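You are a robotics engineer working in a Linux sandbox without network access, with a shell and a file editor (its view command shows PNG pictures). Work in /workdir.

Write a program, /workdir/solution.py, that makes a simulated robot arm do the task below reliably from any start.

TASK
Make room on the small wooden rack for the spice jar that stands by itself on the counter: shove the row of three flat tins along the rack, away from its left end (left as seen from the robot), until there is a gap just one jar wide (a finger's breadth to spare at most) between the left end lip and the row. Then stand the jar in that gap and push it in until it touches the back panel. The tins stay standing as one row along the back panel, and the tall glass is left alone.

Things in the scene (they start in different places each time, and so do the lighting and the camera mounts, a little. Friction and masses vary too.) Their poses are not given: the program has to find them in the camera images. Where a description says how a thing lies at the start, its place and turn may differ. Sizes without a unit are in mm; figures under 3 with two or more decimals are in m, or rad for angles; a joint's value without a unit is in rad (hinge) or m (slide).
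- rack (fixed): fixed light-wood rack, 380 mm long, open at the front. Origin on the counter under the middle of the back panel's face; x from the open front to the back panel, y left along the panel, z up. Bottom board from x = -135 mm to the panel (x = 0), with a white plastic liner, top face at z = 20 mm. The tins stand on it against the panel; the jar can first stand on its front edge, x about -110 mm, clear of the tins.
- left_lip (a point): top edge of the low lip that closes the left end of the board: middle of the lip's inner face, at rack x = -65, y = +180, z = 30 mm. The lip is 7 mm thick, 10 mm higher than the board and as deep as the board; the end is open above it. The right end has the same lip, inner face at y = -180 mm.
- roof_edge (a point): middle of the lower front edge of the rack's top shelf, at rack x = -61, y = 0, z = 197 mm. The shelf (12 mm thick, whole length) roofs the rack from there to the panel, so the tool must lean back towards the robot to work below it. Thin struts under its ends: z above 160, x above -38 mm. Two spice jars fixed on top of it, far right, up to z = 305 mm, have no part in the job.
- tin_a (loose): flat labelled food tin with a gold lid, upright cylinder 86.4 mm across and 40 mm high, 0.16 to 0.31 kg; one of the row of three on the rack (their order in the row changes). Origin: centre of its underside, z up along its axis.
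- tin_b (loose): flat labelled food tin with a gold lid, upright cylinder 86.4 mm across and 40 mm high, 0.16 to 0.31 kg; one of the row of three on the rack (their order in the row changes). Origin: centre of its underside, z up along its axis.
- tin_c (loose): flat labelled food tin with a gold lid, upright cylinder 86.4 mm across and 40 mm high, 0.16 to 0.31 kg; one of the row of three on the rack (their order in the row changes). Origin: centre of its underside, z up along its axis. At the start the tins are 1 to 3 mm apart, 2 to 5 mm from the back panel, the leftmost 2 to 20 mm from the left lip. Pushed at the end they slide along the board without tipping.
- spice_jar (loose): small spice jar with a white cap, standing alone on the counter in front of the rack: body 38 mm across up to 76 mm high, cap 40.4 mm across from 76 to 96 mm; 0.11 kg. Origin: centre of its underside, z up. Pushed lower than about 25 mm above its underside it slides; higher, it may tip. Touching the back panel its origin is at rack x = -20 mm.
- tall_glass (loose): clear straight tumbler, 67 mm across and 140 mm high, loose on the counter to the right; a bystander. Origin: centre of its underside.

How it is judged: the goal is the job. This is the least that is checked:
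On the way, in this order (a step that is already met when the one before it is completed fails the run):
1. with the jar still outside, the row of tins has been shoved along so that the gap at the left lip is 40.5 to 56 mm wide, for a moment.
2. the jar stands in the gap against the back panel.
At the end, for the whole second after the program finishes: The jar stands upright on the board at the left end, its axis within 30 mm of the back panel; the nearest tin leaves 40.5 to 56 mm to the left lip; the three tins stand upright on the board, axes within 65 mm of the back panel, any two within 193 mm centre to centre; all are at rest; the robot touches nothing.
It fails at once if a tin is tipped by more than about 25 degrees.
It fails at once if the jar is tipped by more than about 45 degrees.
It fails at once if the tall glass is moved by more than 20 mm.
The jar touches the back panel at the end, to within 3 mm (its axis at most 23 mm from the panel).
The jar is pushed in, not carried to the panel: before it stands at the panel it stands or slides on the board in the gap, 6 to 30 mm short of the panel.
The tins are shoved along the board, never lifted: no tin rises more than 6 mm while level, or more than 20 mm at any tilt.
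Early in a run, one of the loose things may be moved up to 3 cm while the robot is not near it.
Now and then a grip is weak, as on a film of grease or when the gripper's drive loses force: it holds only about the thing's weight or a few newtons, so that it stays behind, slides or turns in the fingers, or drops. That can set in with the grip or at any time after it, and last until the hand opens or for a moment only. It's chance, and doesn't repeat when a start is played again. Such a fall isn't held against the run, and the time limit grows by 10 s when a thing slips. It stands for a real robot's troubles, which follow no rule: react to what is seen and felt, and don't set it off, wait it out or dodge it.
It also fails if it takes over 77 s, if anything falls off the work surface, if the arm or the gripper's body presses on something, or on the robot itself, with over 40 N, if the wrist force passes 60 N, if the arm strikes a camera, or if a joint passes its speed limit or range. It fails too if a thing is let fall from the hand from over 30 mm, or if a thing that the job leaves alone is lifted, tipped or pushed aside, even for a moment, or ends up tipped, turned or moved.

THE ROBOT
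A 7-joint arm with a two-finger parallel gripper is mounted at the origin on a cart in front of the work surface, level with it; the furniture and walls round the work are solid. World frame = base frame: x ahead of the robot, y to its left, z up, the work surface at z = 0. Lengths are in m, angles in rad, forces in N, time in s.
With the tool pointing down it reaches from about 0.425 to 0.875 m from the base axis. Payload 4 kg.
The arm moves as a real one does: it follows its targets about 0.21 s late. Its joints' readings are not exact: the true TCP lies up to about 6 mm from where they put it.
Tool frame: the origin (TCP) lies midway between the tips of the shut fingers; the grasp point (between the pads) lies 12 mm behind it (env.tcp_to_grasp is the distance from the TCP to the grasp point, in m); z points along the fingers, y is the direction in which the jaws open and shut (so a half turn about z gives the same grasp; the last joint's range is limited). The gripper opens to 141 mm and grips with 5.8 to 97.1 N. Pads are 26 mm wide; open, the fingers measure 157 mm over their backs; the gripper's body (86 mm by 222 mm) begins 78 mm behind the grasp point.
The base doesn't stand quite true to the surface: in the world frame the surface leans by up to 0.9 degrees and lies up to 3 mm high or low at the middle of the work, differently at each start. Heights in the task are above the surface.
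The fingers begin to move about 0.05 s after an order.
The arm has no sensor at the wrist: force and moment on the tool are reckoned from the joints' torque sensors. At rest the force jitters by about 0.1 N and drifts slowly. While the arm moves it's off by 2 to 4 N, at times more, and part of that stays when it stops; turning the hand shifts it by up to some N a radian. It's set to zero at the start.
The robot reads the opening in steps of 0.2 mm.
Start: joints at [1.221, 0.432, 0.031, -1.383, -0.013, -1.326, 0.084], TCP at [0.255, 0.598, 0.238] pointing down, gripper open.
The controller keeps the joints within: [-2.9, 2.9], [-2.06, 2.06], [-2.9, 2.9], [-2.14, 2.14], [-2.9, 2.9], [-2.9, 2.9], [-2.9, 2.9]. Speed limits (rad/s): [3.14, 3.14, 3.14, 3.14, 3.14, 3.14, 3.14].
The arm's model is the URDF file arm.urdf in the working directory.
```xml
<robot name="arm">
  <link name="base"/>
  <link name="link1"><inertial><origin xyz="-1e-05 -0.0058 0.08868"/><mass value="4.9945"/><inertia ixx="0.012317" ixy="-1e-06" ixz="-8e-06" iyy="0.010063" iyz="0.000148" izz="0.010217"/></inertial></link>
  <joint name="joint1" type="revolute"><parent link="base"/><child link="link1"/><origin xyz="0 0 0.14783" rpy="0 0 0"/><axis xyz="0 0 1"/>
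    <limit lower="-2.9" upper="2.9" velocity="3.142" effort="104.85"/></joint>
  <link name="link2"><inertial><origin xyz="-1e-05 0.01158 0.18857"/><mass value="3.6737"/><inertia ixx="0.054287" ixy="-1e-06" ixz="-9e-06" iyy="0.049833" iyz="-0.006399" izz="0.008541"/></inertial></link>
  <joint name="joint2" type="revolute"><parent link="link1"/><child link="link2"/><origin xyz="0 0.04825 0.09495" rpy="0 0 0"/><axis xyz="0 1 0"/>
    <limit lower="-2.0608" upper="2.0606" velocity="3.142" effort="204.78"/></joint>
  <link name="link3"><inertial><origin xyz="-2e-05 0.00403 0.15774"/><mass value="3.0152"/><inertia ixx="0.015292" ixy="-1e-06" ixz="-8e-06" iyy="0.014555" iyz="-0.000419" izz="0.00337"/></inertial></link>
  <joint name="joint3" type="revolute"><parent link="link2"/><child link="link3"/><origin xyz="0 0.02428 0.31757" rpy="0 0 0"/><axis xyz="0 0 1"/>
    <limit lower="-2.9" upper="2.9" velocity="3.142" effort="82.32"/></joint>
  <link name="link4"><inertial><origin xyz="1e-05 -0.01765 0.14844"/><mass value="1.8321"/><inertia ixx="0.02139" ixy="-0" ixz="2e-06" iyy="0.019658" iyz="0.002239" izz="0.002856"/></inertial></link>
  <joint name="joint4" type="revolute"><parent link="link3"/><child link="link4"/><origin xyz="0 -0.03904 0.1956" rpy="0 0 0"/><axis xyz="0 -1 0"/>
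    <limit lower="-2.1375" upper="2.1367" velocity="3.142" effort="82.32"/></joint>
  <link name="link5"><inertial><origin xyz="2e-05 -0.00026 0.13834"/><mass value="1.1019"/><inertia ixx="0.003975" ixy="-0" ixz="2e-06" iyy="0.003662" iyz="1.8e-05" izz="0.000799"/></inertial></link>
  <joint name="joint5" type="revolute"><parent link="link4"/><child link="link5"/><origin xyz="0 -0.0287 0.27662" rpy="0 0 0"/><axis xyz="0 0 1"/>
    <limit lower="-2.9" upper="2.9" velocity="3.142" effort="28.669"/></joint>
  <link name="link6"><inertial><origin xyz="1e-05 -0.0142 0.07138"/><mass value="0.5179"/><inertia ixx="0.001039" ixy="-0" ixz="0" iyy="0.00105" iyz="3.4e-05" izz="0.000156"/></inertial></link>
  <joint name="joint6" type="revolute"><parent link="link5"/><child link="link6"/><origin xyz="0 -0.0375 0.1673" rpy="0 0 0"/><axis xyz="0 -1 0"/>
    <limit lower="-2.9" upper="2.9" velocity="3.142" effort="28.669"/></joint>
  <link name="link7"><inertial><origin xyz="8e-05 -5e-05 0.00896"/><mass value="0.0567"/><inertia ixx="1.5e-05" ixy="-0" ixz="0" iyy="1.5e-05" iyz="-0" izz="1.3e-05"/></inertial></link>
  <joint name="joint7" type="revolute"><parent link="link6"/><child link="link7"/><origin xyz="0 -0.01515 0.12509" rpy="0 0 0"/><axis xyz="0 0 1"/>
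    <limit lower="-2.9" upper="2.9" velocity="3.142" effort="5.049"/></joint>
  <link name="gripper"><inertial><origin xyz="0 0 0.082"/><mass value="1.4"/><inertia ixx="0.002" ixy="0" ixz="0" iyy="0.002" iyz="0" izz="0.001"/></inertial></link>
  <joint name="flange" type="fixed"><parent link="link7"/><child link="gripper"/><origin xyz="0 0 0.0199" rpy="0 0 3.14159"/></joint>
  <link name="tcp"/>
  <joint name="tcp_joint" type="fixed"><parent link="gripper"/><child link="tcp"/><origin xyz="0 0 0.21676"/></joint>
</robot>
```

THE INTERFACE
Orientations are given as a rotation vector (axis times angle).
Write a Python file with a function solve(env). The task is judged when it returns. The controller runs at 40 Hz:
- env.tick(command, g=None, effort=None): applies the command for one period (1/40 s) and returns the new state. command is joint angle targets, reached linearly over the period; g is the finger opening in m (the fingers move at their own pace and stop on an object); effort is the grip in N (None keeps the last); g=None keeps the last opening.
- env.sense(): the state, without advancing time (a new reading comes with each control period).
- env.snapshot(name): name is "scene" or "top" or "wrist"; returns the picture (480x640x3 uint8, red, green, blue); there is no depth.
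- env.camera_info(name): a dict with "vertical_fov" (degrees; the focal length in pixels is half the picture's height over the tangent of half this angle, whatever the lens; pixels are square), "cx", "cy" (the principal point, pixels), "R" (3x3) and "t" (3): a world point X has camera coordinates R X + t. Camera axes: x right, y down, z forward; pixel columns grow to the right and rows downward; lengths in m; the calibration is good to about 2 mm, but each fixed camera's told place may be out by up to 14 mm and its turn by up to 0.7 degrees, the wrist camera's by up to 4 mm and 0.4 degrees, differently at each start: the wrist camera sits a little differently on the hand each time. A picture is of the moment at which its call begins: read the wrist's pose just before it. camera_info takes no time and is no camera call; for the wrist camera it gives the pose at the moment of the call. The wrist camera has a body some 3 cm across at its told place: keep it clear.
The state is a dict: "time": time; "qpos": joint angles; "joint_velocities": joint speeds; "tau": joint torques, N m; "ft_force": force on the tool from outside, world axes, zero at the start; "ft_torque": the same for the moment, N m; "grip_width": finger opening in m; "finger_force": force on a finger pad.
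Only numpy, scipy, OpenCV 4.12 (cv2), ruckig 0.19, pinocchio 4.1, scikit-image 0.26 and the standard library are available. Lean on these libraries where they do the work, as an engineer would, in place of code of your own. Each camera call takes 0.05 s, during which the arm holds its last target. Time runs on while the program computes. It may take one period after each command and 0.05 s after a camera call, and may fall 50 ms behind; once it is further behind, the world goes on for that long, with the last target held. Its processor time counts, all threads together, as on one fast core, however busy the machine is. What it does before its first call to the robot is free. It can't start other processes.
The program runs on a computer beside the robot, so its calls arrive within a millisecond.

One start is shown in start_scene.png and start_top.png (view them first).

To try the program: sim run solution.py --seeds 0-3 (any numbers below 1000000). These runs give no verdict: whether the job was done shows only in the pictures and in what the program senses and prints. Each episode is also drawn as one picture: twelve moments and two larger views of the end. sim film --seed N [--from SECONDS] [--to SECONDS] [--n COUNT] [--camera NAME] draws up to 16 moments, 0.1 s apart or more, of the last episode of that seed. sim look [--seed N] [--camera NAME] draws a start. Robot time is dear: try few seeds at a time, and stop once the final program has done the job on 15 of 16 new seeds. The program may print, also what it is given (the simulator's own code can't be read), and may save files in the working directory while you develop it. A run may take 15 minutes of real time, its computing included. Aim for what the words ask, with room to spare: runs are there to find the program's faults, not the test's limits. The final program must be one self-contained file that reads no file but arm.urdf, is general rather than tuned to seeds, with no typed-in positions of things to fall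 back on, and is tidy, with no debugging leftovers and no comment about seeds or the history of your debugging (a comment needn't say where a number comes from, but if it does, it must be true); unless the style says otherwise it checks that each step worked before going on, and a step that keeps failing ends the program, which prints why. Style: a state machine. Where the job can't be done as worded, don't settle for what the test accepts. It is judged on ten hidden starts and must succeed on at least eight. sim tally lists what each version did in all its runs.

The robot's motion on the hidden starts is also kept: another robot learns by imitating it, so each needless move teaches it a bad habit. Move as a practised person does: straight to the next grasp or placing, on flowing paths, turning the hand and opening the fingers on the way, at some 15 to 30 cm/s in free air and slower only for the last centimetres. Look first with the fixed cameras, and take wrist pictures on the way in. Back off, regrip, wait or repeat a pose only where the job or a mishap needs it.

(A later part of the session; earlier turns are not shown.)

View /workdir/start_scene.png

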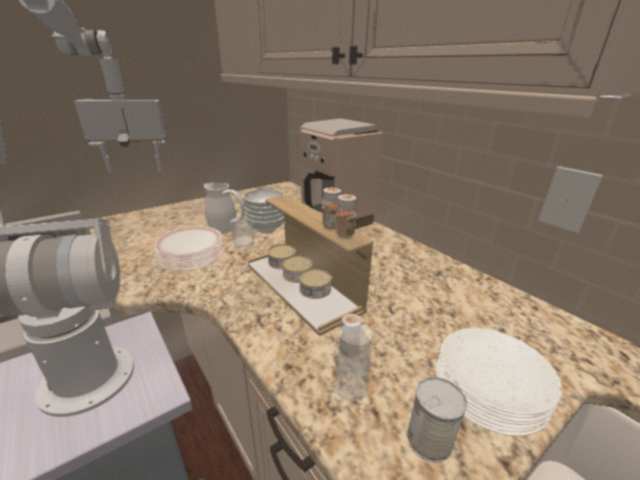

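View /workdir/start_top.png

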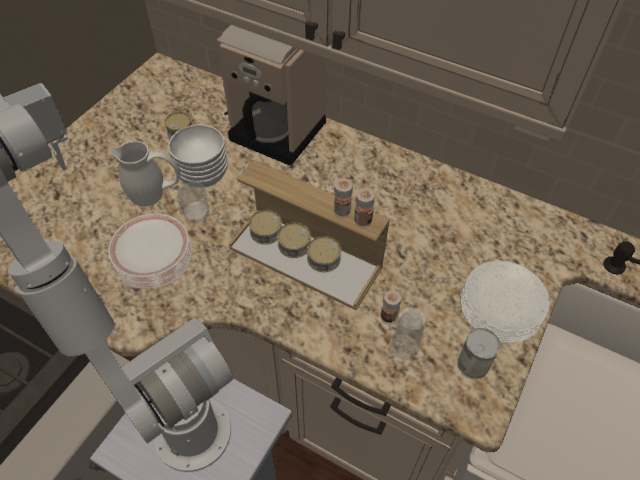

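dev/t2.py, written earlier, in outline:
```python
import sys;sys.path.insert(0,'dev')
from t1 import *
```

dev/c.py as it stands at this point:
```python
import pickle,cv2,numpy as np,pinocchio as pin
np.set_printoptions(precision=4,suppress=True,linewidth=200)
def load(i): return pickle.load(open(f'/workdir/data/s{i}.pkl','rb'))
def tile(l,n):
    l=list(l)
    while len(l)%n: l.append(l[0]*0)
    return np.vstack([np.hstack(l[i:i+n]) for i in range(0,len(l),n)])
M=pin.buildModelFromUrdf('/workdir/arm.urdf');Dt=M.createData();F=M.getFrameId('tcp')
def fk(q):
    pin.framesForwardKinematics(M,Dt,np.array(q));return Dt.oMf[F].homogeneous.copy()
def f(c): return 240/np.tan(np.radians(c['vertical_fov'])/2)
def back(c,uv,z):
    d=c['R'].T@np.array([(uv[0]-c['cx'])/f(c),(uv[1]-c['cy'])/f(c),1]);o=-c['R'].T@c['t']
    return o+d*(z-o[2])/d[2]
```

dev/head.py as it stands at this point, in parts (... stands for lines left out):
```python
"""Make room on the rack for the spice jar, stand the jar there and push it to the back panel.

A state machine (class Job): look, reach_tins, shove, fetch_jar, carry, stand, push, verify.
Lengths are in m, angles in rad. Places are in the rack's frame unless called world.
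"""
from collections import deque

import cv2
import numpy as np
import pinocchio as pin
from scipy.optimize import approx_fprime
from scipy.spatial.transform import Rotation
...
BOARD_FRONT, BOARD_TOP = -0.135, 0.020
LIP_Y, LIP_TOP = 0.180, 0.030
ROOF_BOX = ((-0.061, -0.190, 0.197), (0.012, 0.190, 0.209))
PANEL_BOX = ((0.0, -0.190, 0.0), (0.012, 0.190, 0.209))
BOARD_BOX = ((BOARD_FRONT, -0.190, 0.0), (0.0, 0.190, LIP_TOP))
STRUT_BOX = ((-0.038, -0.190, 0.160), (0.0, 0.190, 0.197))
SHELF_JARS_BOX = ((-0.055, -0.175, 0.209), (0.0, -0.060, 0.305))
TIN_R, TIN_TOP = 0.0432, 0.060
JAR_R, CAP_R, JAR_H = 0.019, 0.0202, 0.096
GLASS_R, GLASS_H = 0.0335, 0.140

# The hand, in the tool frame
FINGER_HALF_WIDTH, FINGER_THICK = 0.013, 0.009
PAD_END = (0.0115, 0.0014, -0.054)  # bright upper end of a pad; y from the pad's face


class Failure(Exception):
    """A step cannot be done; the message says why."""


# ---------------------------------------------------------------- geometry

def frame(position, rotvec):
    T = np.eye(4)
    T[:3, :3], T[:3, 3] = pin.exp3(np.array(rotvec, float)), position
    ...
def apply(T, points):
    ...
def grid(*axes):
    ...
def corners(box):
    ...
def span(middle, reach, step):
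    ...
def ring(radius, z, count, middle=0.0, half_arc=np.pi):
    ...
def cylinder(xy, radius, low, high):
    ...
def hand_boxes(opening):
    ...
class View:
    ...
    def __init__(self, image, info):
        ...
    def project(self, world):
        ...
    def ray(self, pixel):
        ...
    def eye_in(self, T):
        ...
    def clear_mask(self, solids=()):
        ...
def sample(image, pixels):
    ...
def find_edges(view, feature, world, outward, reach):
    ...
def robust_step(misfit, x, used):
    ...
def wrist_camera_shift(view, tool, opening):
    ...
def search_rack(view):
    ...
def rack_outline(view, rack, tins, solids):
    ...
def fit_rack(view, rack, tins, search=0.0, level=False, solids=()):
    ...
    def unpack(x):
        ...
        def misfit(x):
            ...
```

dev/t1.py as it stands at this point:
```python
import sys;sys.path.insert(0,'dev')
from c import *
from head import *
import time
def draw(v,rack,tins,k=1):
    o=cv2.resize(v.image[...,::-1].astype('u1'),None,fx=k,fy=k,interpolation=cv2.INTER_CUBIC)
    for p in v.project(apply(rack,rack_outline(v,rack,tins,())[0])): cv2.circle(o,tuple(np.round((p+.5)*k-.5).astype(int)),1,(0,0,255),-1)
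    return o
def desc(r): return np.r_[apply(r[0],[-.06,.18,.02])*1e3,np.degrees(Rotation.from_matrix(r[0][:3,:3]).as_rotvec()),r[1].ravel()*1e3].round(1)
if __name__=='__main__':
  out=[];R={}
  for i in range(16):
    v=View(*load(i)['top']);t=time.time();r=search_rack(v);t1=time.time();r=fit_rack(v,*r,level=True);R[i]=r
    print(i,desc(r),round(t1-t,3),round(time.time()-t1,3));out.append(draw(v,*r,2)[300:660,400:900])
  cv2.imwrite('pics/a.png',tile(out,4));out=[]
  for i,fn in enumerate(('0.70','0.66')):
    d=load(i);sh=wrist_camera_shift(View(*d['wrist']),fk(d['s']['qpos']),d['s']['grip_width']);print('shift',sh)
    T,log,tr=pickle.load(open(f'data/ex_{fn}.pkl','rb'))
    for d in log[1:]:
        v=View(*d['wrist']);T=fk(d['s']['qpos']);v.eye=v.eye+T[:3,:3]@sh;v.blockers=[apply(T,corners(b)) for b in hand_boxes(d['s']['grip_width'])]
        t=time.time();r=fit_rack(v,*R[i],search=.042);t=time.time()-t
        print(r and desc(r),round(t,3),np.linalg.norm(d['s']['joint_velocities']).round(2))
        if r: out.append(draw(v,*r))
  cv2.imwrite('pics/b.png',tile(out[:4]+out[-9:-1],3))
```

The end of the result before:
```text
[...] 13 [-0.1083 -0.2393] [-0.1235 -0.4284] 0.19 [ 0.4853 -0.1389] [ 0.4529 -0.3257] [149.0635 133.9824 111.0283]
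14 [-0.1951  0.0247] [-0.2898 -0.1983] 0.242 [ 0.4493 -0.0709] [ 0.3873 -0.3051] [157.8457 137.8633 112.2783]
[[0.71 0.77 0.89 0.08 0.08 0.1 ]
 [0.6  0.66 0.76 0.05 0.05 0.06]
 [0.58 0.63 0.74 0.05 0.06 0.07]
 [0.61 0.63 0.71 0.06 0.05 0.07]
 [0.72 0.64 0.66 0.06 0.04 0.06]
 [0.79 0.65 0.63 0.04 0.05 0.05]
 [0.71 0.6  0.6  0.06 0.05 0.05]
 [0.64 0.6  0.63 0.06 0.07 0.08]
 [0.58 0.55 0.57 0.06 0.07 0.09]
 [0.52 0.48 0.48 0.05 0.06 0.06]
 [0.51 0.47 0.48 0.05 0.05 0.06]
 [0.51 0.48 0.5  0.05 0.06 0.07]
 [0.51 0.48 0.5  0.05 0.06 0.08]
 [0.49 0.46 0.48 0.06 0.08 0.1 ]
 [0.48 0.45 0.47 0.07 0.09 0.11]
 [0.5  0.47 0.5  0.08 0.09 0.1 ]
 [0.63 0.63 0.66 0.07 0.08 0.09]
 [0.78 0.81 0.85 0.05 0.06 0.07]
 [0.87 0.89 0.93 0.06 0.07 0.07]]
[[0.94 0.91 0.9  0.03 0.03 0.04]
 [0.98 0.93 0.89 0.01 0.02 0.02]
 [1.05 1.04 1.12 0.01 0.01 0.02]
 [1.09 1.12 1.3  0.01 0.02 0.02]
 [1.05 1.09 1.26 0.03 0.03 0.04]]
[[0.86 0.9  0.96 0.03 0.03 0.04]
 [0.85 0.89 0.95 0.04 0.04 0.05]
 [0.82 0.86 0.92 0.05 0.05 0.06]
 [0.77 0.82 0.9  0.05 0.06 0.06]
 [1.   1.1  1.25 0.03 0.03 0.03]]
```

```bash
cd /workdir; cat > dev/mid.py <<'E'


def relative_colours(view, rack):
    """The picture divided by the counter's colour, which takes out the lighting."""
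    spots = view.project(apply(rack, grid(span(-0.22, 0.07, 0.01), span(0, 0.3, 0.01), [0])))
    spots = spots[sample(view.clear_mask(), spots) > 0]
    if len(spots) < 20:
        return None
    return view.image / np.median(sample(view.image, spots), 0)


def match_colours(view, image, rack, pattern, places):
    """The place at which a pattern [(points, colour), ...] fits the image best, and its misfit."""
    points = np.vstack([p for p, _ in pattern])
    colours = np.vstack([np.tile(c, (len(p), 1)) for p, c in pattern]).astype(np.float32)
    pixels = view.project(apply(rack, places[:, None] + points))
    d = sample(image, pixels) - colours
    brightness, red, blue = d[..., 1], d[..., 0] - d[..., 1], d[..., 2] - d[..., 1]
    misfit = np.minimum((brightness / 0.3) ** 2 + (red / 0.15) ** 2 + (blue / 0.15) ** 2, 1.5)
    seen = sample(view.clear_mask(), pixels) > 0
    misfit = np.where(seen, misfit, 0.8).mean(1)
    return places[misfit.argmin()], misfit.min()


def facing(view, rack, place):
    """Direction, seen from above, from a place to the camera."""
    return np.arctan2(*(view.eye_in(rack) - place)[1::-1])


def search_jar(view, rack, near, reach):
    """Where the jar stands (its underside), within reach (x, y) of a place, in a fixed camera."""
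    image = relative_colours(view, rack)
    if image is None:
        return None
    for step in (0.006, 0.0015):
        side = facing(view, rack, near)
        pattern = [(ring(0.016, JAR_H, 10), CAP_RIM), (ring(0.005, JAR_H, 3), CAP_LABEL),
                   (ring(CAP_R, 0.084, 4, side, 0.9), CAP_SIDE), (ring(JAR_R, 0.067, 4, side, 0.9), JAR_BAND),
                   (ring(JAR_R, 0.043, 3, side, 0.9), JAR_BODY), (ring(JAR_R, 0.025, 3, side, 0.9), JAR_BODY)]
        places = near + grid(span(0, reach[0], step), span(0, reach[1], step), [0])
        near, misfit = match_colours(view, image, rack, pattern, places)
        reach = (0.009, 0.009)
    DBG.append(misfit)
    return near if misfit < 0.62 else None


def search_glass(view, rack, jar):
    """Where the glass stands, if it is close enough to the jar to matter."""
    side = facing(view, rack, jar)
    pattern = [(ring(0.022, GLASS_H, 8), GLASS_TOP)]
    pattern += [(ring(GLASS_R, z, 5, side, 1.2), GLASS_SIDE) for z in (0.02, 0.05, 0.08, 0.11)]
    places = jar * [1, 1, 0] + grid(span(0, 0.15, 0.005), span(-0.06, 0.11, 0.005), [0])
    apart = np.linalg.norm((places - jar)[:, :2], axis=1) > GLASS_R + JAR_R
    off_rack = (places[:, 0] < BOARD_FRONT - GLASS_R) | (np.abs(places[:, 1]) > LIP_Y + GLASS_R)
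    image = cv2.blur(relative_colours(view, rack), (3, 3))
    place, misfit = match_colours(view, image, rack, pattern, places[apart & off_rack])
    DBG.append(misfit)
    return place if misfit < 0.4 else None


def fit_jar(view, rack, near, reach):
    """The place of the upright jar's underside, from its cap in a wrist picture; None if unseen."""
    image = relative_colours(view, rack)
    if image is None:
        return None
    rim = ring(0.0165, JAR_H, 24)
    pattern = [(rim, CAP_RIM), (ring(0.008, JAR_H, 16), CAP_LABEL)]
    places = near + grid(span(0, reach, 0.0025), span(0, reach, 0.0025), [0])
    near, misfit = match_colours(view, image, rack, pattern, places)
    clear = view.clear_mask()
    pixels = view.project(apply(rack, rim + near))
    seen = sample(clear, pixels) > 0
    DBG.append(misfit)
    if misfit > 0.65 or seen.sum() < 8:
        return None
    unlike = cv2.absdiff(view.image, (*np.median(sample(view.image, pixels[seen]), 0).tolist(), 0))
    likeness = -np.minimum(cv2.transform(unlike, np.ones((1, 3))), 90)

    outward, x, slack = ring(1, 0, 64), np.zeros(3), 0.02
    edge = ring(CAP_R - 0.0004, JAR_H, 64) + near
    for reach in (9, 5, 3):
        world = apply(rack, edge + x * slack)
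        found, across, fall = find_edges(view, likeness, world, outward @ rack[:3, :3].T, reach)
        used = (fall > 12) & (sample(clear, found) > 0)
        x, off = robust_step(
            lambda x: np.sum((view.project(apply(rack, edge + x * slack)) - found) * across, 1), x, used)
    DBG.append(np.sum(used & (np.abs(off) < 1.5)))
    return near + x * slack if np.sum(used & (np.abs(off) < 1.5)) >= 26 else None
E
python3 - <<'E'
s=open('dev/head.py').read()
s=s.replace('''# The hand, in''','''# Their colours (red, green, blue) as multiples of the counter's
CAP_RIM, CAP_LABEL, CAP_SIDE = (1.09, 1.11, 1.32), (1.0, 0.92, 0.83), (0.59, 0.64, 0.75)
JAR_BAND, JAR_BODY = (0.79, 0.64, 0.62), (0.51, 0.47, 0.49)
GLASS_TOP, GLASS_SIDE = (1.0, 1.1, 1.25), (0.82, 0.87, 0.95)
DBG = []

# The hand, in''')
open('dev/head.py','w').write(s)
E
cat dev/head.py dev/mid.py > dev/per.py; cat > dev/t3.py <<'E'
import sys;sys.path.insert(0,'dev')
from t2 import *
from per import *
out=[];J={}
for i in range(16):
    v=View(*load(i)['top']);rack,tins=fit_rack(v,*search_rack(v),level=True);t=time.time()
    j=search_jar(v,rack,np.array([-.2,0,0]),(.16,.38));t1=time.time();g=search_glass(v,rack,j);t2=time.time()
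    J[i]=rack,tins,j
    print(i,j,g,hit(v,rack,px(gl[i]),.14)[:2],np.array(DBG),round(t1-t,3),round(t2-t1,3));DBG.clear()
    w=View(*load(i)['scene']);r2=fit_rack(w,rack,tins,search=.042,level=True)
    if r2:
        print('   scene',search_jar(w,r2[0],np.array([-.2,0,0]),(.16,.38)),DBG);DBG.clear()
    if i in(12,13):
        o=cv2.resize(v.image[...,::-1].astype('u1'),None,fx=3,fy=3,interpolation=cv2.INTER_CUBIC)
        s=cv2.resize(w.image[...,::-1].astype('u1'),None,fx=3,fy=3,interpolation=cv2.INTER_CUBIC)
        out.append(np.hstack([o[330:780,420:1020],s[450:900,600:1200]]));pickle.dump((v.__dict__,w.__dict__,rack,r2[0]),open(f'data/b{i}.pkl','wb'))
cv2.imwrite('pics/a.png',np.vstack(out))
for i,fn in enumerate(('0.70','0.66')):
    d=load(i);sh=wrist_camera_shift(View(*d['wrist']),fk(d['s']['qpos']),d['s']['grip_width'])
    T,log,tr=pickle.load(open(f'data/ex_{fn}.pkl','rb'))
    for d in log[6:]:
        v=View(*d['wrist']);T=fk(d['s']['qpos']);v.eye=v.eye+T[:3,:3]@sh;v.blockers=[apply(T,corners(b)) for b in hand_boxes(d['s']['grip_width'])]
        r=fit_rack(v,*J[i][:2],search=.042);t=time.time();print(fit_jar(v,r[0],J[i][2],.045),DBG,time.time()-t);DBG.clear()
E
OMP_NUM_THREADS=1 python3 dev/t3.py
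```

View /workdir/pics/a.png

```text
0 [-0.2165 -0.054   0.    ] [-0.2665 -0.214   0.    ] [-0.264  -0.2122] [0.1364 0.0754] 0.093 0.012
   scene [-0.218 -0.045  0.   ] [np.float32(0.22005634)]
1 [-0.182 -0.054  0.   ] [-0.242 -0.139  0.   ] [-0.2466 -0.1391] [0.1437 0.1002] 0.033 0.01
   scene [-0.182 -0.051  0.   ] [np.float32(0.5656632)]
2 [-0.245  -0.1395  0.    ] [-0.215  -0.2545  0.    ] [-0.214  -0.2565] [0.1049 0.0778] 0.027 0.011
   scene [-0.2435 -0.138   0.    ] [np.float32(0.16373217)]
3 [-0.1865  0.0375  0.    ] None [-0.2106 -0.3025] [0.1169 0.5882] 0.026 0.008
   scene [-0.188  0.033  0.   ] [np.float32(0.19469725)]
4 [-0.2435 -0.1215  0.    ] [-0.1935 -0.2265  0.    ] [-0.1937 -0.2261] [0.1001 0.1368] 0.029 0.013
   scene [-0.245 -0.117  0.   ] [np.float32(0.13072035)]
5 [-0.1955  0.0105  0.    ] None [-0.2056 -0.3196] [0.104  0.7136] 0.029 0.008
   scene [-0.194  0.015  0.   ] [np.float32(0.1958616)]
6 [-0.215  0.126  0.   ] None [-0.2424 -0.1951] [0.084  0.7051] 0.026 0.009
   scene [-0.2165  0.1395  0.    ] [np.float32(0.18226376)]
7 [-0.2075  0.0315  0.    ] None [-0.1458 -0.2737] [0.0893 0.7018] 0.03 0.01
   scene [-0.206  0.033  0.   ] [np.float32(0.18775691)]
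8 [-0.1925  0.0045  0.    ] [-0.2325 -0.1605  0.    ] [-0.2331 -0.1615] [0.1124 0.1678] 0.026 0.009
   scene [-0.194   0.0075  0.    ] [np.float32(0.16925646)]
9 [-0.2    -0.1785  0.    ] [-0.17   -0.2835  0.    ] [-0.1756 -0.2853] [0.0917 0.146 ] 0.028 0.012
   scene [-0.2    -0.1755  0.    ] [np.float32(0.10935966)]
10 [-0.2225  0.099   0.    ] None [-0.1875 -0.2844] [0.2123 0.6869] 0.03 0.01
   scene [-0.224  0.114  0.   ] [np.float32(0.55314547)]
11 [-0.185  0.003  0.   ] None [-0.1453 -0.3429] [0.1006 0.6194] 0.029 0.009
   scene [-0.1865 -0.0015  0.    ] [np.float32(0.38131556)]
12 [-0.1625 -0.2895  0.    ] [-0.0675 -0.3145  0.    ] [-0.0712 -0.3159] [0.098  0.1154] 0.027 0.013
   scene [-0.164  -0.2835  0.    ] [np.float32(0.14571501)]
13 [-0.11   -0.2415  0.    ] [-0.13   -0.4115  0.    ] [-0.1235 -0.4284] [0.1819 0.3238] 0.117 0.012
   scene [-0.1085 -0.2385  0.    ] [np.float32(0.20707335)]
14 [-0.197   0.0225  0.    ] None [-0.2898 -0.1983] [0.168  0.7487] 0.034 0.01
   scene [-0.197  0.027  0.   ] [np.float32(0.43622085)]
15 [-0.23   0.189  0.   ] None [-0.2246 -0.2276] [0.1092 0.5769] 0.028 0.012
   scene [-0.2315  0.1935  0.    ] [np.float32(0.34504163)]
None [np.float32(0.8)] 0.010140419006347656
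[-0.2164 -0.073  -0.0039] [np.float32(0.37546068), np.int64(30)] 0.04867744445800781
[-0.2163 -0.0731 -0.0067] [np.float32(0.13073304), np.int64(51)] 0.04771304130554199
None [np.float32(0.54638165), np.int64(20)] 0.04852294921875
None [np.float32(0.8)] 0.010252714157104492
[-0.163  -0.0678 -0.0027] [np.float32(0.22420685), np.int64(62)] 0.04924321174621582
[-0.1625 -0.0677 -0.003 ] [np.float32(0.19756179), np.int64(57)] 0.048218488693237305
[-0.1604 -0.0667 -0.0048] [np.float32(0.1865366), np.int64(58)] 0.04818582534790039
```

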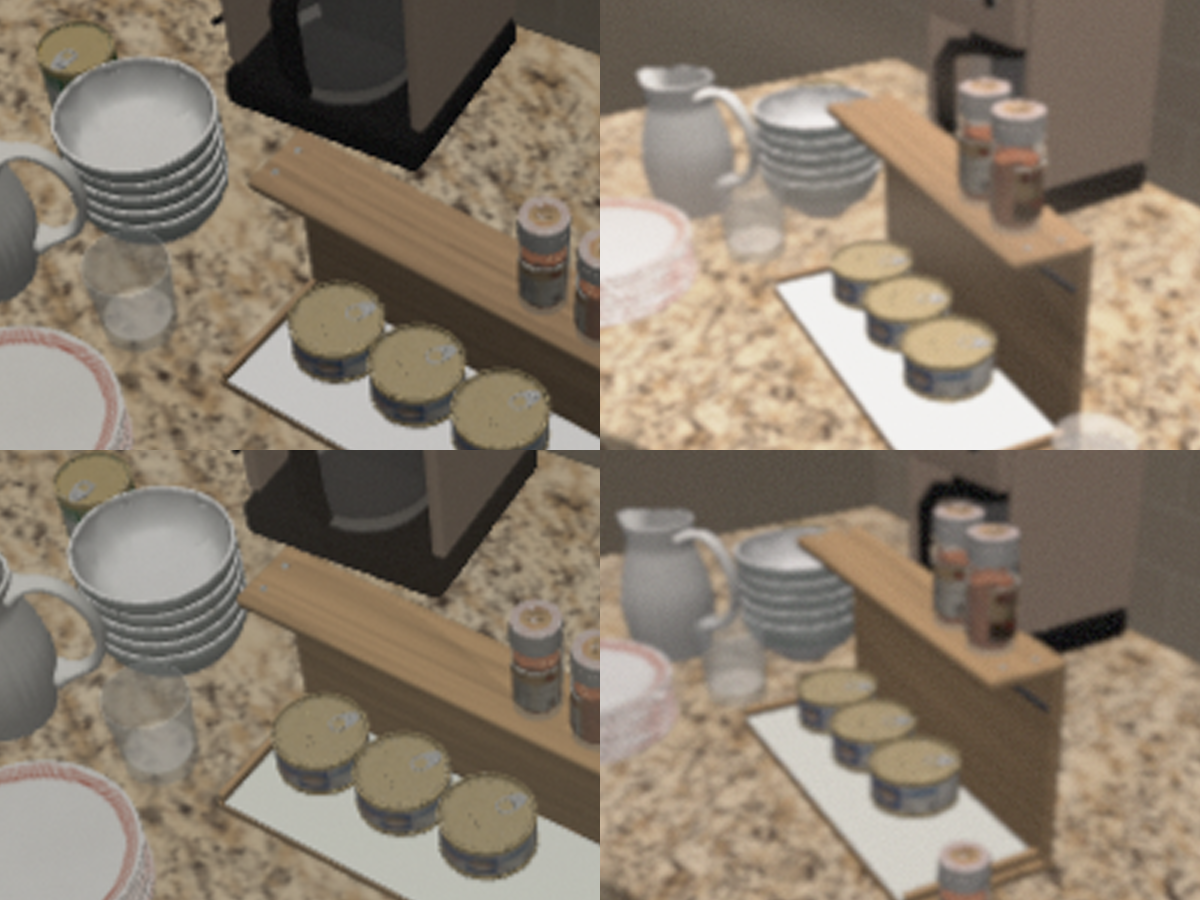

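```bash
cd /workdir; python3 - <<'E'
import sys;sys.path.insert(0,'dev')
from c import *
from per import *
for i,pts in((12,[((135,118),(820,110)),((128,265),(753,200))]),(13,[((152,546-450),(800,552-450)),((147,697-450),(733,643-450))])):
    a,b,r1,r2=pickle.load(open(f'data/b{i}.pkl','rb'));V=[]
    for d in(a,b): v=View.__new__(View);v.__dict__=d;V.append(v)
    for p,q in pts:
        A=np.zeros((3,3));B=np.zeros(3)
        for v,r,uv in((V[0],r1,(np.array(p)+[420,330])/3-.33),(V[1],r2,(np.array(q)+[0,450])/3-.33)):
            d=v.ray(uv)@r[:3,:3];P=np.eye(3)-np.outer(d,d);A+=P;B+=P@v.eye_in(r)
        X=np.linalg.solve(A,B);print(i,X,apply(r1,X),'r',82/3/V[0].focal*np.linalg.norm(V[0].eye_in(r1)-X))
E
for s in $(seq 16 35); do sim look --seed $s --camera top >/dev/null; done; ls pics
python3 - <<'E'
import sys,glob;sys.path.insert(0,'/workdir/dev')
from c import *
l=[cv2.imread(f) for s in range(16,36) for f in glob.glob(f'/workdir/pics/look_{s}[._]*')];print(l[0].shape)
cv2.imwrite('/workdir/pics/a.png',tile([a[110:400,150:520] for a in l],5))
E
```

View /workdir/pics/a.png

```text
12 [0.0054 0.3898 0.1175] [0.64   0.4391 0.1175] r 0.07879262817048827
12 [-0.1036  0.3198  0.0518] [0.5233 0.383  0.0518] r 0.07698414942208393
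13 [0.01   0.3607 0.1292] [0.6579 0.4479 0.1292] r 0.07814064838320813
13 [-0.102   0.2943  0.0613] [0.5402 0.392  0.0613] r 0.07639326563834528
a.png
b.png
film_19_0.png
film_19_1.png
film_20_0.png
look_1.png
look_10.png
look_11.png
look_12.png
look_13.png
look_14.png
look_15.png
look_16.png
look_17.png
look_18.png
look_19.png
look_2.png
look_20.png
look_21.png
look_3.png
look_4.png
look_5.png
look_6.png
look_7.png
look_8.png
look_9.png
scene.png
top.png
wrist.png
(480, 640, 3)
```

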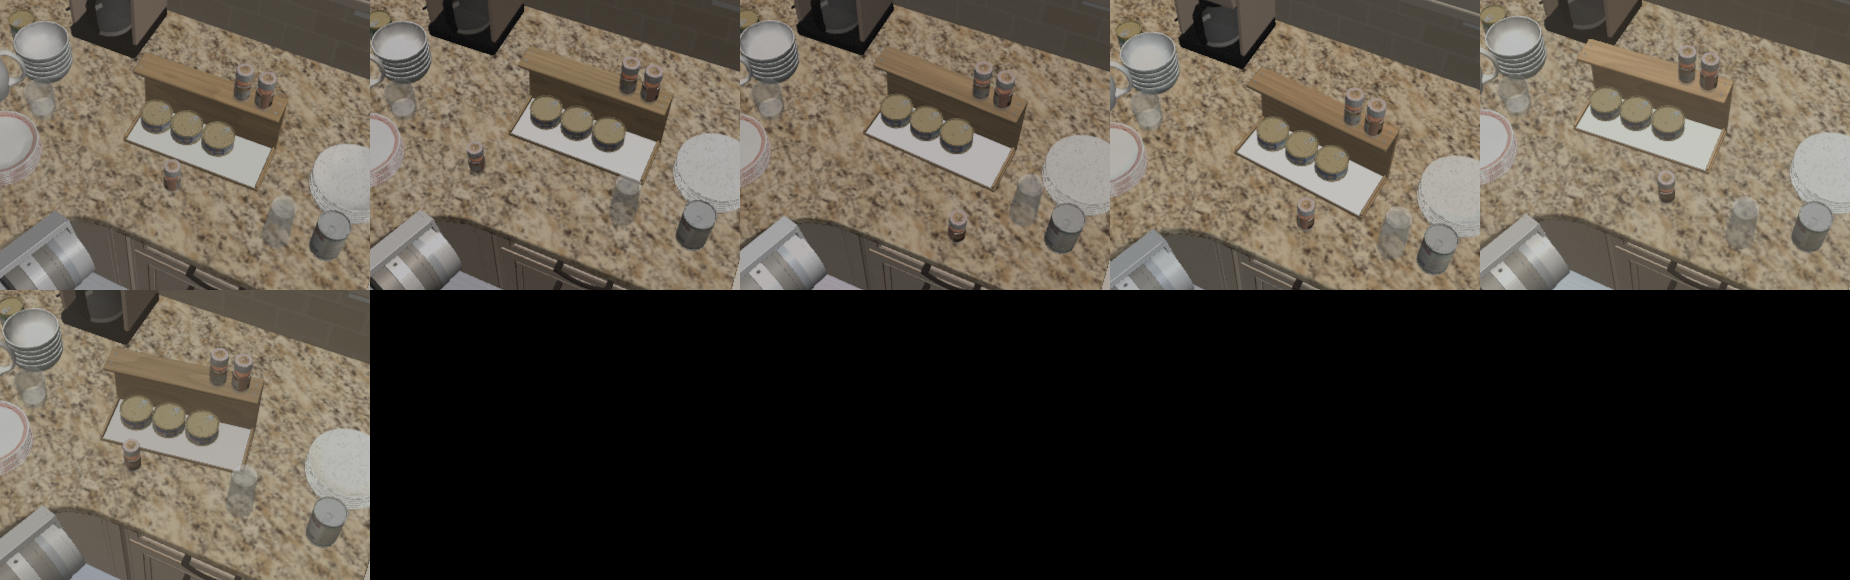

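```bash
cd /workdir; python3 - <<'E'
s=open('dev/mid.py').read()
a=s.index('    spots = view.project(apply(rack, grid(span(-0.22');b=s.index('    if len(spots) < 20')
s=s[:a]+'''    spots = view.project(apply(rack, grid(span(-0.16, 0.15, 0.01), span(0, 0.32, 0.01), [0])))
    spots = spots[sample(view.clear_mask([apply(rack, corners(BOARD_BOX))]), spots) > 0]
'''+s[b:]
s=s.replace('CAP_R - 0.0004','CAP_TOP_R')
s=s.replace('''    clear = view.clear_mask()
    pixels = view.project(apply(rack, rim''','''    clear = view.clear_mask([apply(rack, corners(ROOF_BOX))])
    pixels = view.project(apply(rack, rim''')
s=s.replace('''    unlike = cv2.absdiff(view.image, (*np.median(sample(view.image, pixels[seen]), 0).tolist(), 0))
    likeness = -np.minimum(cv2.transform(unlike, np.ones((1, 3))), 90)
''','''    rim_colour = np.median(sample(view.image, pixels[seen]), 0)
    unlike = np.abs(cv2.transform(view.image, np.column_stack([np.eye(3), -rim_colour])))
    likeness = -np.minimum(cv2.transform(unlike, np.ones((1, 3))), 90)
''').replace('return view.image / np.median(sample(view.image, spots), 0)','return cv2.transform(view.image, np.diag(1 / np.median(sample(view.image, spots), 0)))')
open('dev/mid.py','w').write(s)
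s=open('dev/head.py').read()
s=s.replace('JAR_R, CAP_R, JAR_H = 0.019, 0.0202, 0.096','JAR_R, CAP_R, CAP_TOP_R, JAR_H = 0.019, 0.0202, 0.0194, 0.096')
s=s.replace('''

class Failure''','''WRIST_CAMERA_R = 0.018

# The job
GAP_AIM, GAP_LEAST, GAP_MOST = 0.0485, 0.044, 0.056
SHOVE_Z, SHOVE_LEAN, SHOVE_ROLL = 0.044, 0.40, 0.14  # the roll lifts the hand over things on the left
GRASP_Z, GRASP_OPENING, GRIP_FORCE = 0.058, 0.066, 30.0
HOVER_Z = 0.128
CLEAR_X = -0.168  # the carried jar passes the rack at this x
STAND_X = -0.105
PUSH_Z, PUSH_OPENING = 0.032, 0.014  # the parted fingertips cradle the jar and keep it in line
PUSH_LEANS = (0.17, 0.37)  # at the start and at the panel

# The motion
PERIOD = 0.025
FAST, NEAR, CREEP = 0.27, 0.12, 0.014  # m/s
TURN_RATE = 0.9  # rad/s
ELBOW = -0.9  # joint 3; with the elbow swung out the arm reaches closer to its base
TRIES = 3


class Failure''')
open('dev/head.py','w').write(s)
E
cat > dev/tail.py <<'E'


# ---------------------------------------------------------------- motion

def tool_frame(pose):
    """Tool frame of a hand pose (x, y, z, yaw, lean back, roll to the right)."""
    T = np.eye(4)
    T[:3, :3] = pin.rpy.rpyToMatrix(pose[5], -pose[4], pose[3]) @ np.diag([1.0, -1.0, -1.0])
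    T[:3, 3] = pose[:3]
    return T


class Arm:
    """Leads a point along straight legs; the hand follows its moving average, which rounds corners."""

    SMOOTHING = np.hanning(17)[1:-1] / np.hanning(17).sum()
    SOLVED_JOINTS = [0, 1, 3, 4, 5, 6]

    def __init__(self, env):
        self.model = pin.buildModelFromUrdf("arm.urdf")
        self.data = self.model.createData()
        self.tcp = self.model.getFrameId("tcp")
        self.env = env
        self.state = env.sense()
        self.q = np.array(self.state["qpos"])
        self.opening = self.state["grip_width"]
        self.forces = deque([self.state["ft_force"]], maxlen=20)
        self.halt()

    def tool(self, q=None):
        """World frame of the tool, by default as measured."""
        q = np.array(self.state["qpos"]) if q is None else q
        pin.framesForwardKinematics(self.model, self.data, q)
        return self.data.oMf[self.tcp].homogeneous.copy()

    def halt(self):
        """Drop what is left of the path and stay where the hand is."""
        T = self.tool()
        roll, pitch, yaw = pin.rpy.matrixToRpy(T[:3, :3] @ np.diag([1.0, -1.0, -1.0]))
        self.lead = np.array([*T[:3, 3], yaw, -pitch, roll, self.state["qpos"][2]])
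        self.trail = deque([self.lead] * len(self.SMOOTHING), maxlen=len(self.SMOOTHING))

    def joints_for(self, pose):
        goal, q = tool_frame(pose), self.q.copy()
        q[2] = pose[6]
        for _ in range(4):
            T = self.tool(q)
            error = np.append(goal[:3, 3] - T[:3, 3], pin.log3(goal[:3, :3] @ T[:3, :3].T))
            J = pin.computeFrameJacobian(self.model, self.data, q, self.tcp, pin.LOCAL_WORLD_ALIGNED)
            J = J[:, self.SOLVED_JOINTS]
            q[self.SOLVED_JOINTS] += np.linalg.solve(J.T @ J + 1e-5 * np.eye(6), J.T @ error)
        if np.any(np.abs(q) > self.model.upperPositionLimit - 0.01) or np.abs(q - self.q).max() > 0.15:
            raise Failure("the path leaves the arm's reach")
        return q

    def tick(self):
        self.trail.append(self.lead)
        self.q = self.joints_for(self.SMOOTHING @ np.array(self.trail))
        self.state = self.env.tick(self.q, self.opening, GRIP_FORCE)
        self.forces.append(self.state["ft_force"])

    def force_change(self):
        """Change of the force on the tool over the last half second; its level itself drifts."""
        forces = np.array(self.forces)
        return forces[-2:].mean(0) - forces[:5].mean(0)

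    def go(self, pose, speed, stop=lambda: False):
        """Lead to a world pose, without waiting for the hand. Halts and returns True on stop()."""
        start, end = self.lead, np.append(pose, ELBOW)
        duration = max(np.linalg.norm((end - start)[:3]) / speed, np.abs(end - start)[3:].max() / TURN_RATE)
        for self.lead in np.linspace(start, end, int(np.ceil(duration / PERIOD)) + 1)[1:]:
            self.tick()
            if stop():
                self.halt()
                return True
        return False

    def arrive(self, within, stop=lambda: False):
        """Let the hand come this close to the lead point. Halts and returns True on stop()."""
        for _ in range(36):
            if np.linalg.norm(self.tool()[:3, 3] - self.lead[:3]) < within:
                break
            self.tick()
            if stop():
                self.halt()
                return True
        return False

    def set_fingers(self, opening):
        """Move the fingers and wait until they are there or have stopped on something."""
        self.opening = opening
        widths = []
        while len(widths) < 60 and abs(self.state["grip_width"] - opening) > 0.003:
            self.tick()
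            widths.append(self.state["grip_width"])
            if len(widths) > 6 and abs(widths[-1] - widths[-3]) < 0.0003:
                break


def hand_clearance(pose, camera, glass):
    """Least distance from the open hand, at a pose in the rack's frame, to the rack and the glass."""
    shell = [grid(*(np.linspace(a, b, 2 + int(abs(b - a) / 0.03)) for a, b in zip(*box)))
             for box in hand_boxes(GRASP_OPENING)]
    ball = camera + WRIST_CAMERA_R * np.vstack([np.eye(3), -np.eye(3)])
    points = apply(tool_frame(pose), np.vstack([*shell, ball]))
    outside = [np.maximum(np.subtract(low, points), points - high)
               for low, high in (ROOF_BOX, PANEL_BOX, STRUT_BOX, SHELF_JARS_BOX)]
    if glass is not None:
        aside = np.linalg.norm(points[:, :2] - glass[:2], axis=1) - GLASS_R
        outside.append(np.column_stack([aside, points[:, 2] - GLASS_H]))
    return min((np.linalg.norm(np.maximum(d, 0), axis=1) + np.minimum(d.max(1), 0)).min() for d in outside)


# ---------------------------------------------------------------- the job

class Job:
    """Each state does one step, checks it and returns the next state; None ends the job."""

    def __init__(self, env):
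        self.env, self.arm = env, Arm(env)
        self.camera_shift = np.zeros(3)
        self.rack = self.tins = None  # world pose of the rack; places of the tins, left to right
        self.fixed_racks = {}  # the rack's pose in each fixed camera's own, slightly wrong, world
        self.jar = self.glass = None
        self.held = None  # the jar's cap in the tool frame
        self.grasp_yaw = 0.0
        self.last_picture = 0.0

    def run(self):
        state, visits = self.look, Counter()
        while state:
            visits[state] += 1
            if visits[state] > TRIES + 1:
                raise Failure(f"the step '{state.__name__}' keeps failing")
            state = state()

    # Helpers

    def go(self, place, speed, yaw=0.0, lean=0.0, roll=0.0, stop=lambda: False):
        yaw += np.arctan2(self.rack[1, 0], self.rack[0, 0])
        return self.arm.go([*apply(self.rack, place), yaw, lean, roll], speed, stop)

    def tool(self):
        """Measured tool frame in the rack's frame."""
        return np.linalg.inv(self.rack) @ self.arm.tool()

    def force(self):
        return self.arm.force_change() @ self.rack[:3, :3]

    def gap(self):
        return LIP_Y - self.tins[0, 1] - TIN_R

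    def view(self, camera):
        self.arm.state = self.env.sense()
        self.last_picture = self.arm.state["time"]
        tool, info = self.arm.tool(), self.env.camera_info(camera)
        view = View(self.env.snapshot(camera), info)
        if camera == "wrist":
            view.eye += tool[:3, :3] @ self.camera_shift
            view.blockers = [apply(tool, corners(box)) for box in hand_boxes(self.arm.state["grip_width"])]
        return view

    def measure_rack(self, search=0.0, solids=()):
        """Update the rack and the tins from a wrist picture, which is returned."""
        for _ in range(TRIES):
            view = self.view("wrist")
            fit = fit_rack(view, self.rack, self.tins, search, solids=solids)
            if fit:
                self.rack, self.tins = fit
                return view
            self.arm.arrive(0.002)
        raise Failure("the wrist camera does not find the rack and the tins")

    def find_jar(self):
        """Update the places of the jar and the glass from the fixed cameras; False if unseen."""
        for camera in ("top", "scene"):
            view = self.view(camera)
            if camera not in self.fixed_racks:
                fit = fit_rack(view, self.rack, self.tins, search=0.042, level=True)
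                if not fit:
                    continue
                self.fixed_racks[camera] = fit[0]
            rack = self.fixed_racks[camera]
            view.blockers = [apply(rack, corners(SHELF_JARS_BOX))]
            jar = search_jar(view, rack, np.array([-0.2, 0.0, 0.0]), (0.16, 0.38))
            if jar is not None:
                self.jar, self.glass = jar, search_glass(view, rack, jar)
                return True
        return False

    def measure_jar(self, reach, view=None):
        jar = fit_jar(view or self.view("wrist"), self.rack, self.jar, reach)
        if jar is not None:
            self.jar = jar
        return jar is not None

    def choose_grasp_yaw(self):
        """The least turn of the hand that keeps it well clear of the rack and the glass."""
        camera = apply(np.linalg.inv(self.arm.tool()), self.view_point("wrist"))
        rooms = {}
        for yaw in np.radians([0, 20, -20, 40, -40, 60, -60, 80, -80]):
            rooms[yaw] = hand_clearance([*self.jar[:2], GRASP_Z, yaw, 0, 0], camera, self.glass)
            if rooms[yaw] > 0.013:
                break
        yaw = max(rooms, key=rooms.get)
        if rooms[yaw] < 0.003:
            raise Failure("there is no room for the hand at the jar")
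        return yaw

    def view_point(self, camera):
        info = self.env.camera_info(camera)
        return -np.transpose(info["R"]) @ info["t"]

    def passing_height(self, start, end):
        """Height that a level move between two places has to clear because of the glass."""
        if self.glass is None:
            return 0.0
        line = np.linspace(start[:2], end[:2], 40)
        return GLASS_H + 0.015 if np.linalg.norm(line - self.glass[:2], axis=1).min() < 0.07 else 0.0

    def cap_in_hand(self):
        """The cap's place in the tool frame, from a wrist picture; None if it is not upright there."""
        view, tool = self.view("wrist"), self.tool()
        cap = fit_jar(view, self.rack, apply(tool, self.held) - [0, 0, JAR_H], 0.0125)
        return None if cap is None else apply(np.linalg.inv(tool), cap + [0, 0, JAR_H])

    def gripping(self):
        return abs(self.arm.state["grip_width"] - 2 * CAP_R) < 0.005

    def slipping(self):
        """Watch the grip: by the fingers' opening all the time, by the wrist camera now and then."""
        if not self.gripping():
            return True
        if self.arm.state["time"] - self.last_picture < 0.45:
            return False
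        cap = self.cap_in_hand()
        return cap is None or np.linalg.norm(cap - self.held) > 0.006

    # States

    def look(self):
        for camera in ("top", "scene"):
            view = self.view(camera)
            guess = search_rack(view)
            fit = guess and fit_rack(view, *guess, level=True)
            if fit:
                self.rack, self.tins = fit
                self.fixed_racks[camera] = self.rack
                view = self.view("wrist")
                self.camera_shift = wrist_camera_shift(view, self.arm.tool(), self.arm.state["grip_width"])
                return self.reach_tins
        raise Failure("the fixed cameras do not find the rack")

    def reach_tins(self):
        """Shut the fingers and swing in above the rack's left end, measuring it on the way."""
        self.arm.opening = 0.0
        self.go([-0.160, 0.200, 0.165], FAST, lean=0.12)
        self.go([-0.125, 0.200, 0.115], 0.16, lean=0.22, roll=SHOVE_ROLL / 2)
        self.measure_rack(search=0.042)
        self.go([-0.080, self.tins[0, 1] + TIN_R + 0.022, 0.080], NEAR, lean=0.33, roll=SHOVE_ROLL)
        self.measure_rack()
        return self.shove

    def shove(self):
        """Push the row along with the backs of the fingers, above the lip; check the gap on leaving."""
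        tilt = dict(lean=SHOVE_LEAN, roll=SHOVE_ROLL)
        x = self.tins[0, 0] + 0.003
        finger = FINGER_THICK + (TIN_TOP - SHOVE_Z) * np.tan(SHOVE_ROLL)
        start, end = self.tins[0, 1] + TIN_R + finger + 0.010, LIP_Y - GAP_AIM + finger

        def jammed():
            return np.linalg.norm(self.force()) > 20

        if (self.go([x, start, SHOVE_Z], NEAR, stop=jammed, **tilt) or self.arm.arrive(0.014, jammed)
                or self.go([x, end, SHOVE_Z], 0.05, stop=jammed, **tilt) or self.arm.arrive(0.0015, jammed)):
            raise Failure("the hand or the row of tins is blocked")
        for k, tin in enumerate(self.tins):
            tin[1] = min(tin[1], self.tool()[1, 3] - finger - (2 * k + 1) * TIN_R)

        self.go([x - 0.012, end + 0.006, SHOVE_Z + 0.010], NEAR, **tilt)
        self.go([-0.125, end + 0.006, HOVER_Z], 0.2, lean=0.2)
        if not self.find_jar():
            raise Failure("the fixed cameras do not find the jar")
        self.arm.arrive(0.045)
        self.measure_rack()
        if self.gap() > GAP_MOST:
            raise Failure(f"the gap has become too wide: {1e3 * self.gap():.0f} mm")
        if self.gap() < GAP_LEAST:
            self.go([-0.080, self.tins[0, 1] + TIN_R + 0.022, 0.080], NEAR, lean=0.33, roll=SHOVE_ROLL)
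            return self.shove
        return self.reach_jar

    def reach_jar(self):
        """Open the fingers on the way to the jar, and measure it on the way down."""
        self.arm.opening = GRASP_OPENING
        self.grasp_yaw = self.choose_grasp_yaw()
        here, front = self.tool()[:3, 3], [min(self.jar[0], CLEAR_X), self.jar[1]]
        z = max(HOVER_Z, self.passing_height(here, front))
        if self.jar[0] > CLEAR_X + 0.02:
            self.go([*front, z], FAST, yaw=self.grasp_yaw)
        self.go([*self.jar[:2], z], FAST, yaw=self.grasp_yaw)
        self.arm.arrive(0.035)
        if self.measure_jar(0.04):
            return self.grasp
        self.arm.arrive(0.003)
        if self.measure_jar(0.05):
            return self.grasp
        if self.find_jar():
            return self.reach_jar
        raise Failure("the jar is not seen standing anywhere")

    def grasp(self):
        floor = BOARD_TOP if self.jar[2] > BOARD_TOP / 2 and self.jar[0] > BOARD_FRONT else 0.0
        self.go([*self.jar[:2], floor + JAR_H + 0.008], 0.16, yaw=self.grasp_yaw)
        self.go([*self.jar[:2], floor + GRASP_Z + 0.020], NEAR, yaw=self.grasp_yaw)
        self.measure_jar(0.01)
        self.go([*self.jar[:2], floor + GRASP_Z], NEAR, yaw=self.grasp_yaw)
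        self.arm.arrive(0.006)
        self.arm.set_fingers(0.0)
        self.held = np.array([0, 0, GRASP_Z - JAR_H])
        cap = self.cap_in_hand() if self.gripping() else None
        if cap is None:
            return self.let_go
        self.held = cap
        return self.carry

    def carry(self):
        """Carry the jar low along the rack's front, then over the board's edge to the gap's mouth."""
        x, y, z = self.tool()[:3, 3]
        stand = [STAND_X - self.held[0], LIP_Y - self.gap() / 2 - 0.003]
        entry = [CLEAR_X, stand[1]]
        lift = self.passing_height([x, y], entry)
        legs = [([x, y, z + max(lift, 0.016)], NEAR, self.grasp_yaw)]
        if z < GRASP_Z + BOARD_TOP / 2:
            if x > CLEAR_X:
                legs.append(([CLEAR_X, y, z + max(lift, 0.016)], 0.2, self.grasp_yaw))
            legs.append(([*entry, GRASP_Z + max(lift, LIP_TOP + 0.006)], FAST, 0.0))
        legs.append(([*stand, GRASP_Z + BOARD_TOP + 0.010], 0.16, 0.0))
        for place, speed, yaw in legs:
            if self.go(place, speed, yaw=yaw, stop=self.slipping):
                return self.put_down
        return self.stand

    def lower(self, floor, yaw):
        """Lower the held jar until the surface bears it; False if that is not felt."""
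        x, y, _ = apply(np.linalg.inv(self.rack), self.arm.lead[:3])
        z = floor + JAR_H + self.held[2]

        def touching():
            return self.force()[2] > (3.5 if self.tool()[2, 3] < z + 0.007 else 10)

        return (self.go([x, y, min(z + 0.005, self.tool()[2, 3])], 0.05, yaw=yaw, stop=touching)
                or self.go([x, y, z - 0.008], 0.02, yaw=yaw, stop=touching) or self.arm.arrive(0.002, touching))

    def put_down(self):
        """After a slip: set the jar down, if it is still in the fingers."""
        raise Failure("slip")

    def let_go(self):
        raise Failure("let go")

    def stand(self):
        """Set the jar on the board, let go, and draw the fingers back from it."""
        self.lower(BOARD_TOP, 0.0)
        self.jar = apply(self.tool(), self.held) * [1, 1, 0] + [0, 0, BOARD_TOP]
        self.arm.set_fingers(0.054)
        self.go([self.jar[0] - 0.046, self.jar[1], self.tool()[2, 3]], NEAR, lean=0.08)
        self.arm.arrive(0.018)
        if not self.measure_jar(0.02):
            return self.let_go
        return self.push

    def push(self):
        """Put the fingertips low behind the jar and slide it in until the panel is felt."""
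        self.arm.opening = PUSH_OPENING
        behind = np.sqrt(JAR_R ** 2 - (PUSH_OPENING / 2) ** 2) + FINGER_HALF_WIDTH * np.cos(PUSH_LEANS[1])
        y, end = LIP_Y - self.gap() / 2, -JAR_R - behind
        start = self.jar[0] - behind - 0.012
        lean = np.interp(start, [STAND_X - behind, end], PUSH_LEANS)

        def resisted():
            return -self.force()[0] > (5 if self.tool()[0, 3] > end - 0.007 else 12)

        self.go([start, self.jar[1], PUSH_Z], NEAR, lean=lean)
        self.arm.arrive(0.018)
        felt = (self.go([end - 0.007, y, PUSH_Z], 0.07, lean=PUSH_LEANS[1], stop=resisted)
                or self.go([end + 0.008, y, PUSH_Z], CREEP, lean=PUSH_LEANS[1], stop=resisted)
                or self.arm.arrive(0.001, resisted))
        self.jar = np.array([self.tool()[0, 3] + behind, y, BOARD_TOP])
        print("push", felt, self.jar)
        self.go([self.tool()[0, 3] - 0.015, y, PUSH_Z + 0.004], NEAR, lean=PUSH_LEANS[1] - 0.03)
        self.go([-0.135, y, 0.100], 0.2, lean=0.2)
        self.arm.arrive(0.004)
        return self.verify

    def verify(self):
        view = self.measure_rack(solids=[cylinder(self.jar[:2], CAP_R + 0.003, BOARD_TOP, BOARD_TOP + JAR_H)])
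        if not self.measure_jar(0.03, view):
            raise Failure("the jar is not seen standing in the gap")
        if self.jar[0] < -0.0235:
            return self.push
        print(f"Done: gap {1e3 * self.gap():.1f} mm, jar's axis {-1e3 * self.jar[0]:.1f} mm from the panel")
        return None


def solve(env):
    try:
        Job(env).run()
    except Failure as failure:
        print(f"Stopped: {failure}")
E
sed -i 's/from collections import deque/from collections import Counter, deque/' dev/head.py
cat dev/head.py dev/mid.py dev/tail.py > solution.py
cat > dev/wrap.py <<'E'

import pickle as _p, time as _t, os as _o
np.set_printoptions(precision=1,suppress=True,linewidth=200)
_solve=solve
class _Env:
    def __init__(s,e): s.e=e;s.tr=[];s.pics=[];s.job=None;s.st=''
    def __getattr__(s,k): return getattr(s.e,k)
    def tick(s,c,g=None,f=None):
        r=s.e.tick(c,g,f);s.tr.append((np.array(c),g,r,s.st));return r
    def snapshot(s,n):
        st=s.e.sense();c=s.e.camera_info(n);im=s.e.snapshot(n);j=s.job
        s.pics.append(dict(n=n,im=im,c=c,s=st,st=s.st,rack=j.rack,tins=None if j.tins is None else j.tins.copy(),jar=j.jar,held=j.held,sh=j.camera_shift));return im
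def solve(env):
    e=_Env(env);init=Job.__init__
    def ini(s,en): init(s,en);e.job=s
    Job.__init__=ini
    def w(name):
        f=getattr(Job,name)
        def g(s):
            e.st=name
            try: return f(s)
            finally:
                mm=lambda a:None if a is None else np.array(a)*1e3
                print(f"{s.arm.state['time']:.1f}",name,*([f'gap {s.gap()*1e3:.1f}',mm(s.tins.ravel()),'rack',mm(apply(s.rack,[-.06,.18,0]))] if name in('reach_tins','shove','verify') else ['jar',mm(s.jar),'held',mm(s.held)]),*(['glass',mm(s.glass),s.grasp_yaw] if name=='reach_jar' else []),' '.join(f'{d:.2g}' for d in DBG));DBG.clear()
        g.__name__=name;setattr(Job,name,g)
    for n in 'reach_tins shove reach_jar grasp carry put_down let_go stand push verify recover'.split():
        if hasattr(Job,n): w(n)
    try: _solve(e)
    finally:
        fn=f'data/r_{int(_t.time()*1000)%10**9}_{_o.getpid()}.pkl';_p.dump((e.tr,e.pics,e.job.rack),open(fn,'wb'));print(fn)
E
cat > dev/run.sh <<'E'
cd /workdir; (cat solution.py; grep -q '^DBG' solution.py || echo 'DBG=[]'; cat dev/wrap.py $2) > dev/logged.py
sim run dev/logged.py --seeds $1 > dev/last.log 2>&1; cat dev/last.log >> dev/all.log
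python3 - <<'P'
import re,os
t=open('dev/last.log').read();print(t)
for s,f in re.findall(r'seed (\d+): .*?(data/r_\S+)',t,re.S): os.rename(f,f'data/run{s}.pkl')
P
E
cat > dev/reach.py <<'E'
import sys;sys.path.insert(0,'/workdir');sys.path.insert(0,'/workdir/dev')
from c import *
import solution as S
class E:
    def __init__(s): s.st=load(0)['s'];s.Q=[]
    def sense(s): return s.st
    def tick(s,q,g,f): s.st=dict(s.st,qpos=q);s.Q.append(q);return s.st
for x,y,yaw in((.585,.05,.15),(.585,.05,-.1),(.57,.06,.1),(.56,.05,.18),(.59,.28,0),(.76,.03,-.2)):
    e=E();j=S.Job(e);R=S.frame([0,0,0],[0,0,yaw]);j.rack=S.frame(np.array([x,y,0])-R[:3,:3]@[0,.18,0],[0,0,yaw]);j.arm.model.upperPositionLimit[3]=3;o=[]
    jar=S.apply(np.linalg.inv(j.rack),[.37,0,0])
    for p,l,r in(([-.16,.2,.165],.12,0),([-.125,.2,.115],.22,.07),([-.08,.195,.08],.33,.14),([-.044,.19,.044],.4,.14),([-.044,.14,.044],.4,.14),([-.125,.15,.128],.2,0),([*jar[:2],.128],0,0),([*jar[:2],.058],0,0),([-.168,.153,.094],0,0),([-.151,.153,.078],.08,0),([-.147,.153,.032],.17,0),([-.05,.156,.032],.37,0),([-.135,.156,.1],.2,0)):
        j.go(p,.27,lean=l,roll=r);j.arm.arrive(1e-4);o.append(e.Q[-1][3])
    Q=np.array(e.Q);print(x,y,yaw,np.round(o,2),'q6',Q[:,5].max().round(2),'vmax',(abs(np.diff(Q,axis=0)).max()*40).round(2))
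E
python3 dev/reach.py
```

```text
0.585 0.05 0.15 [-2.   -2.03 -2.02 -2.01 -1.98 -2.   -2.07 -2.12 -1.97 -2.01 -2.09 -2.02 -2.05] q6 -0.58 vmax 2.03
0.585 0.05 -0.1 [-1.97 -2.04 -2.05 -2.03 -2.05 -2.03 -2.07 -2.12 -1.98 -2.02 -2.11 -2.04 -2.07] q6 -0.47 vmax 2.51
0.57 0.06 0.1 [-2.03 -2.07 -2.06 -2.05 -2.03 -2.05 -2.07 -2.12 -2.01 -2.05 -2.13 -2.06 -2.1 ] q6 -0.52 vmax 2.32
0.56 0.05 0.18 [-2.06 -2.09 -2.07 -2.06 -2.03 -2.06 -2.07 -2.12 -2.03 -2.06 -2.14 -2.07 -2.11] q6 -0.56 vmax 2.23
0.59 0.28 0 [-1.75 -1.84 -1.88 -1.88 -1.93 -1.85 -2.07 -2.12 -1.8  -1.84 -1.93 -1.87 -1.89] q6 -0.52 vmax 1.91
0.76 0.03 -0.2 [-1.54 -1.6  -1.63 -1.62 -1.65 -1.6  -2.07 -2.12 -1.55 -1.59 -1.69 -1.62 -1.64] q6 -0.68 vmax 1.34
```

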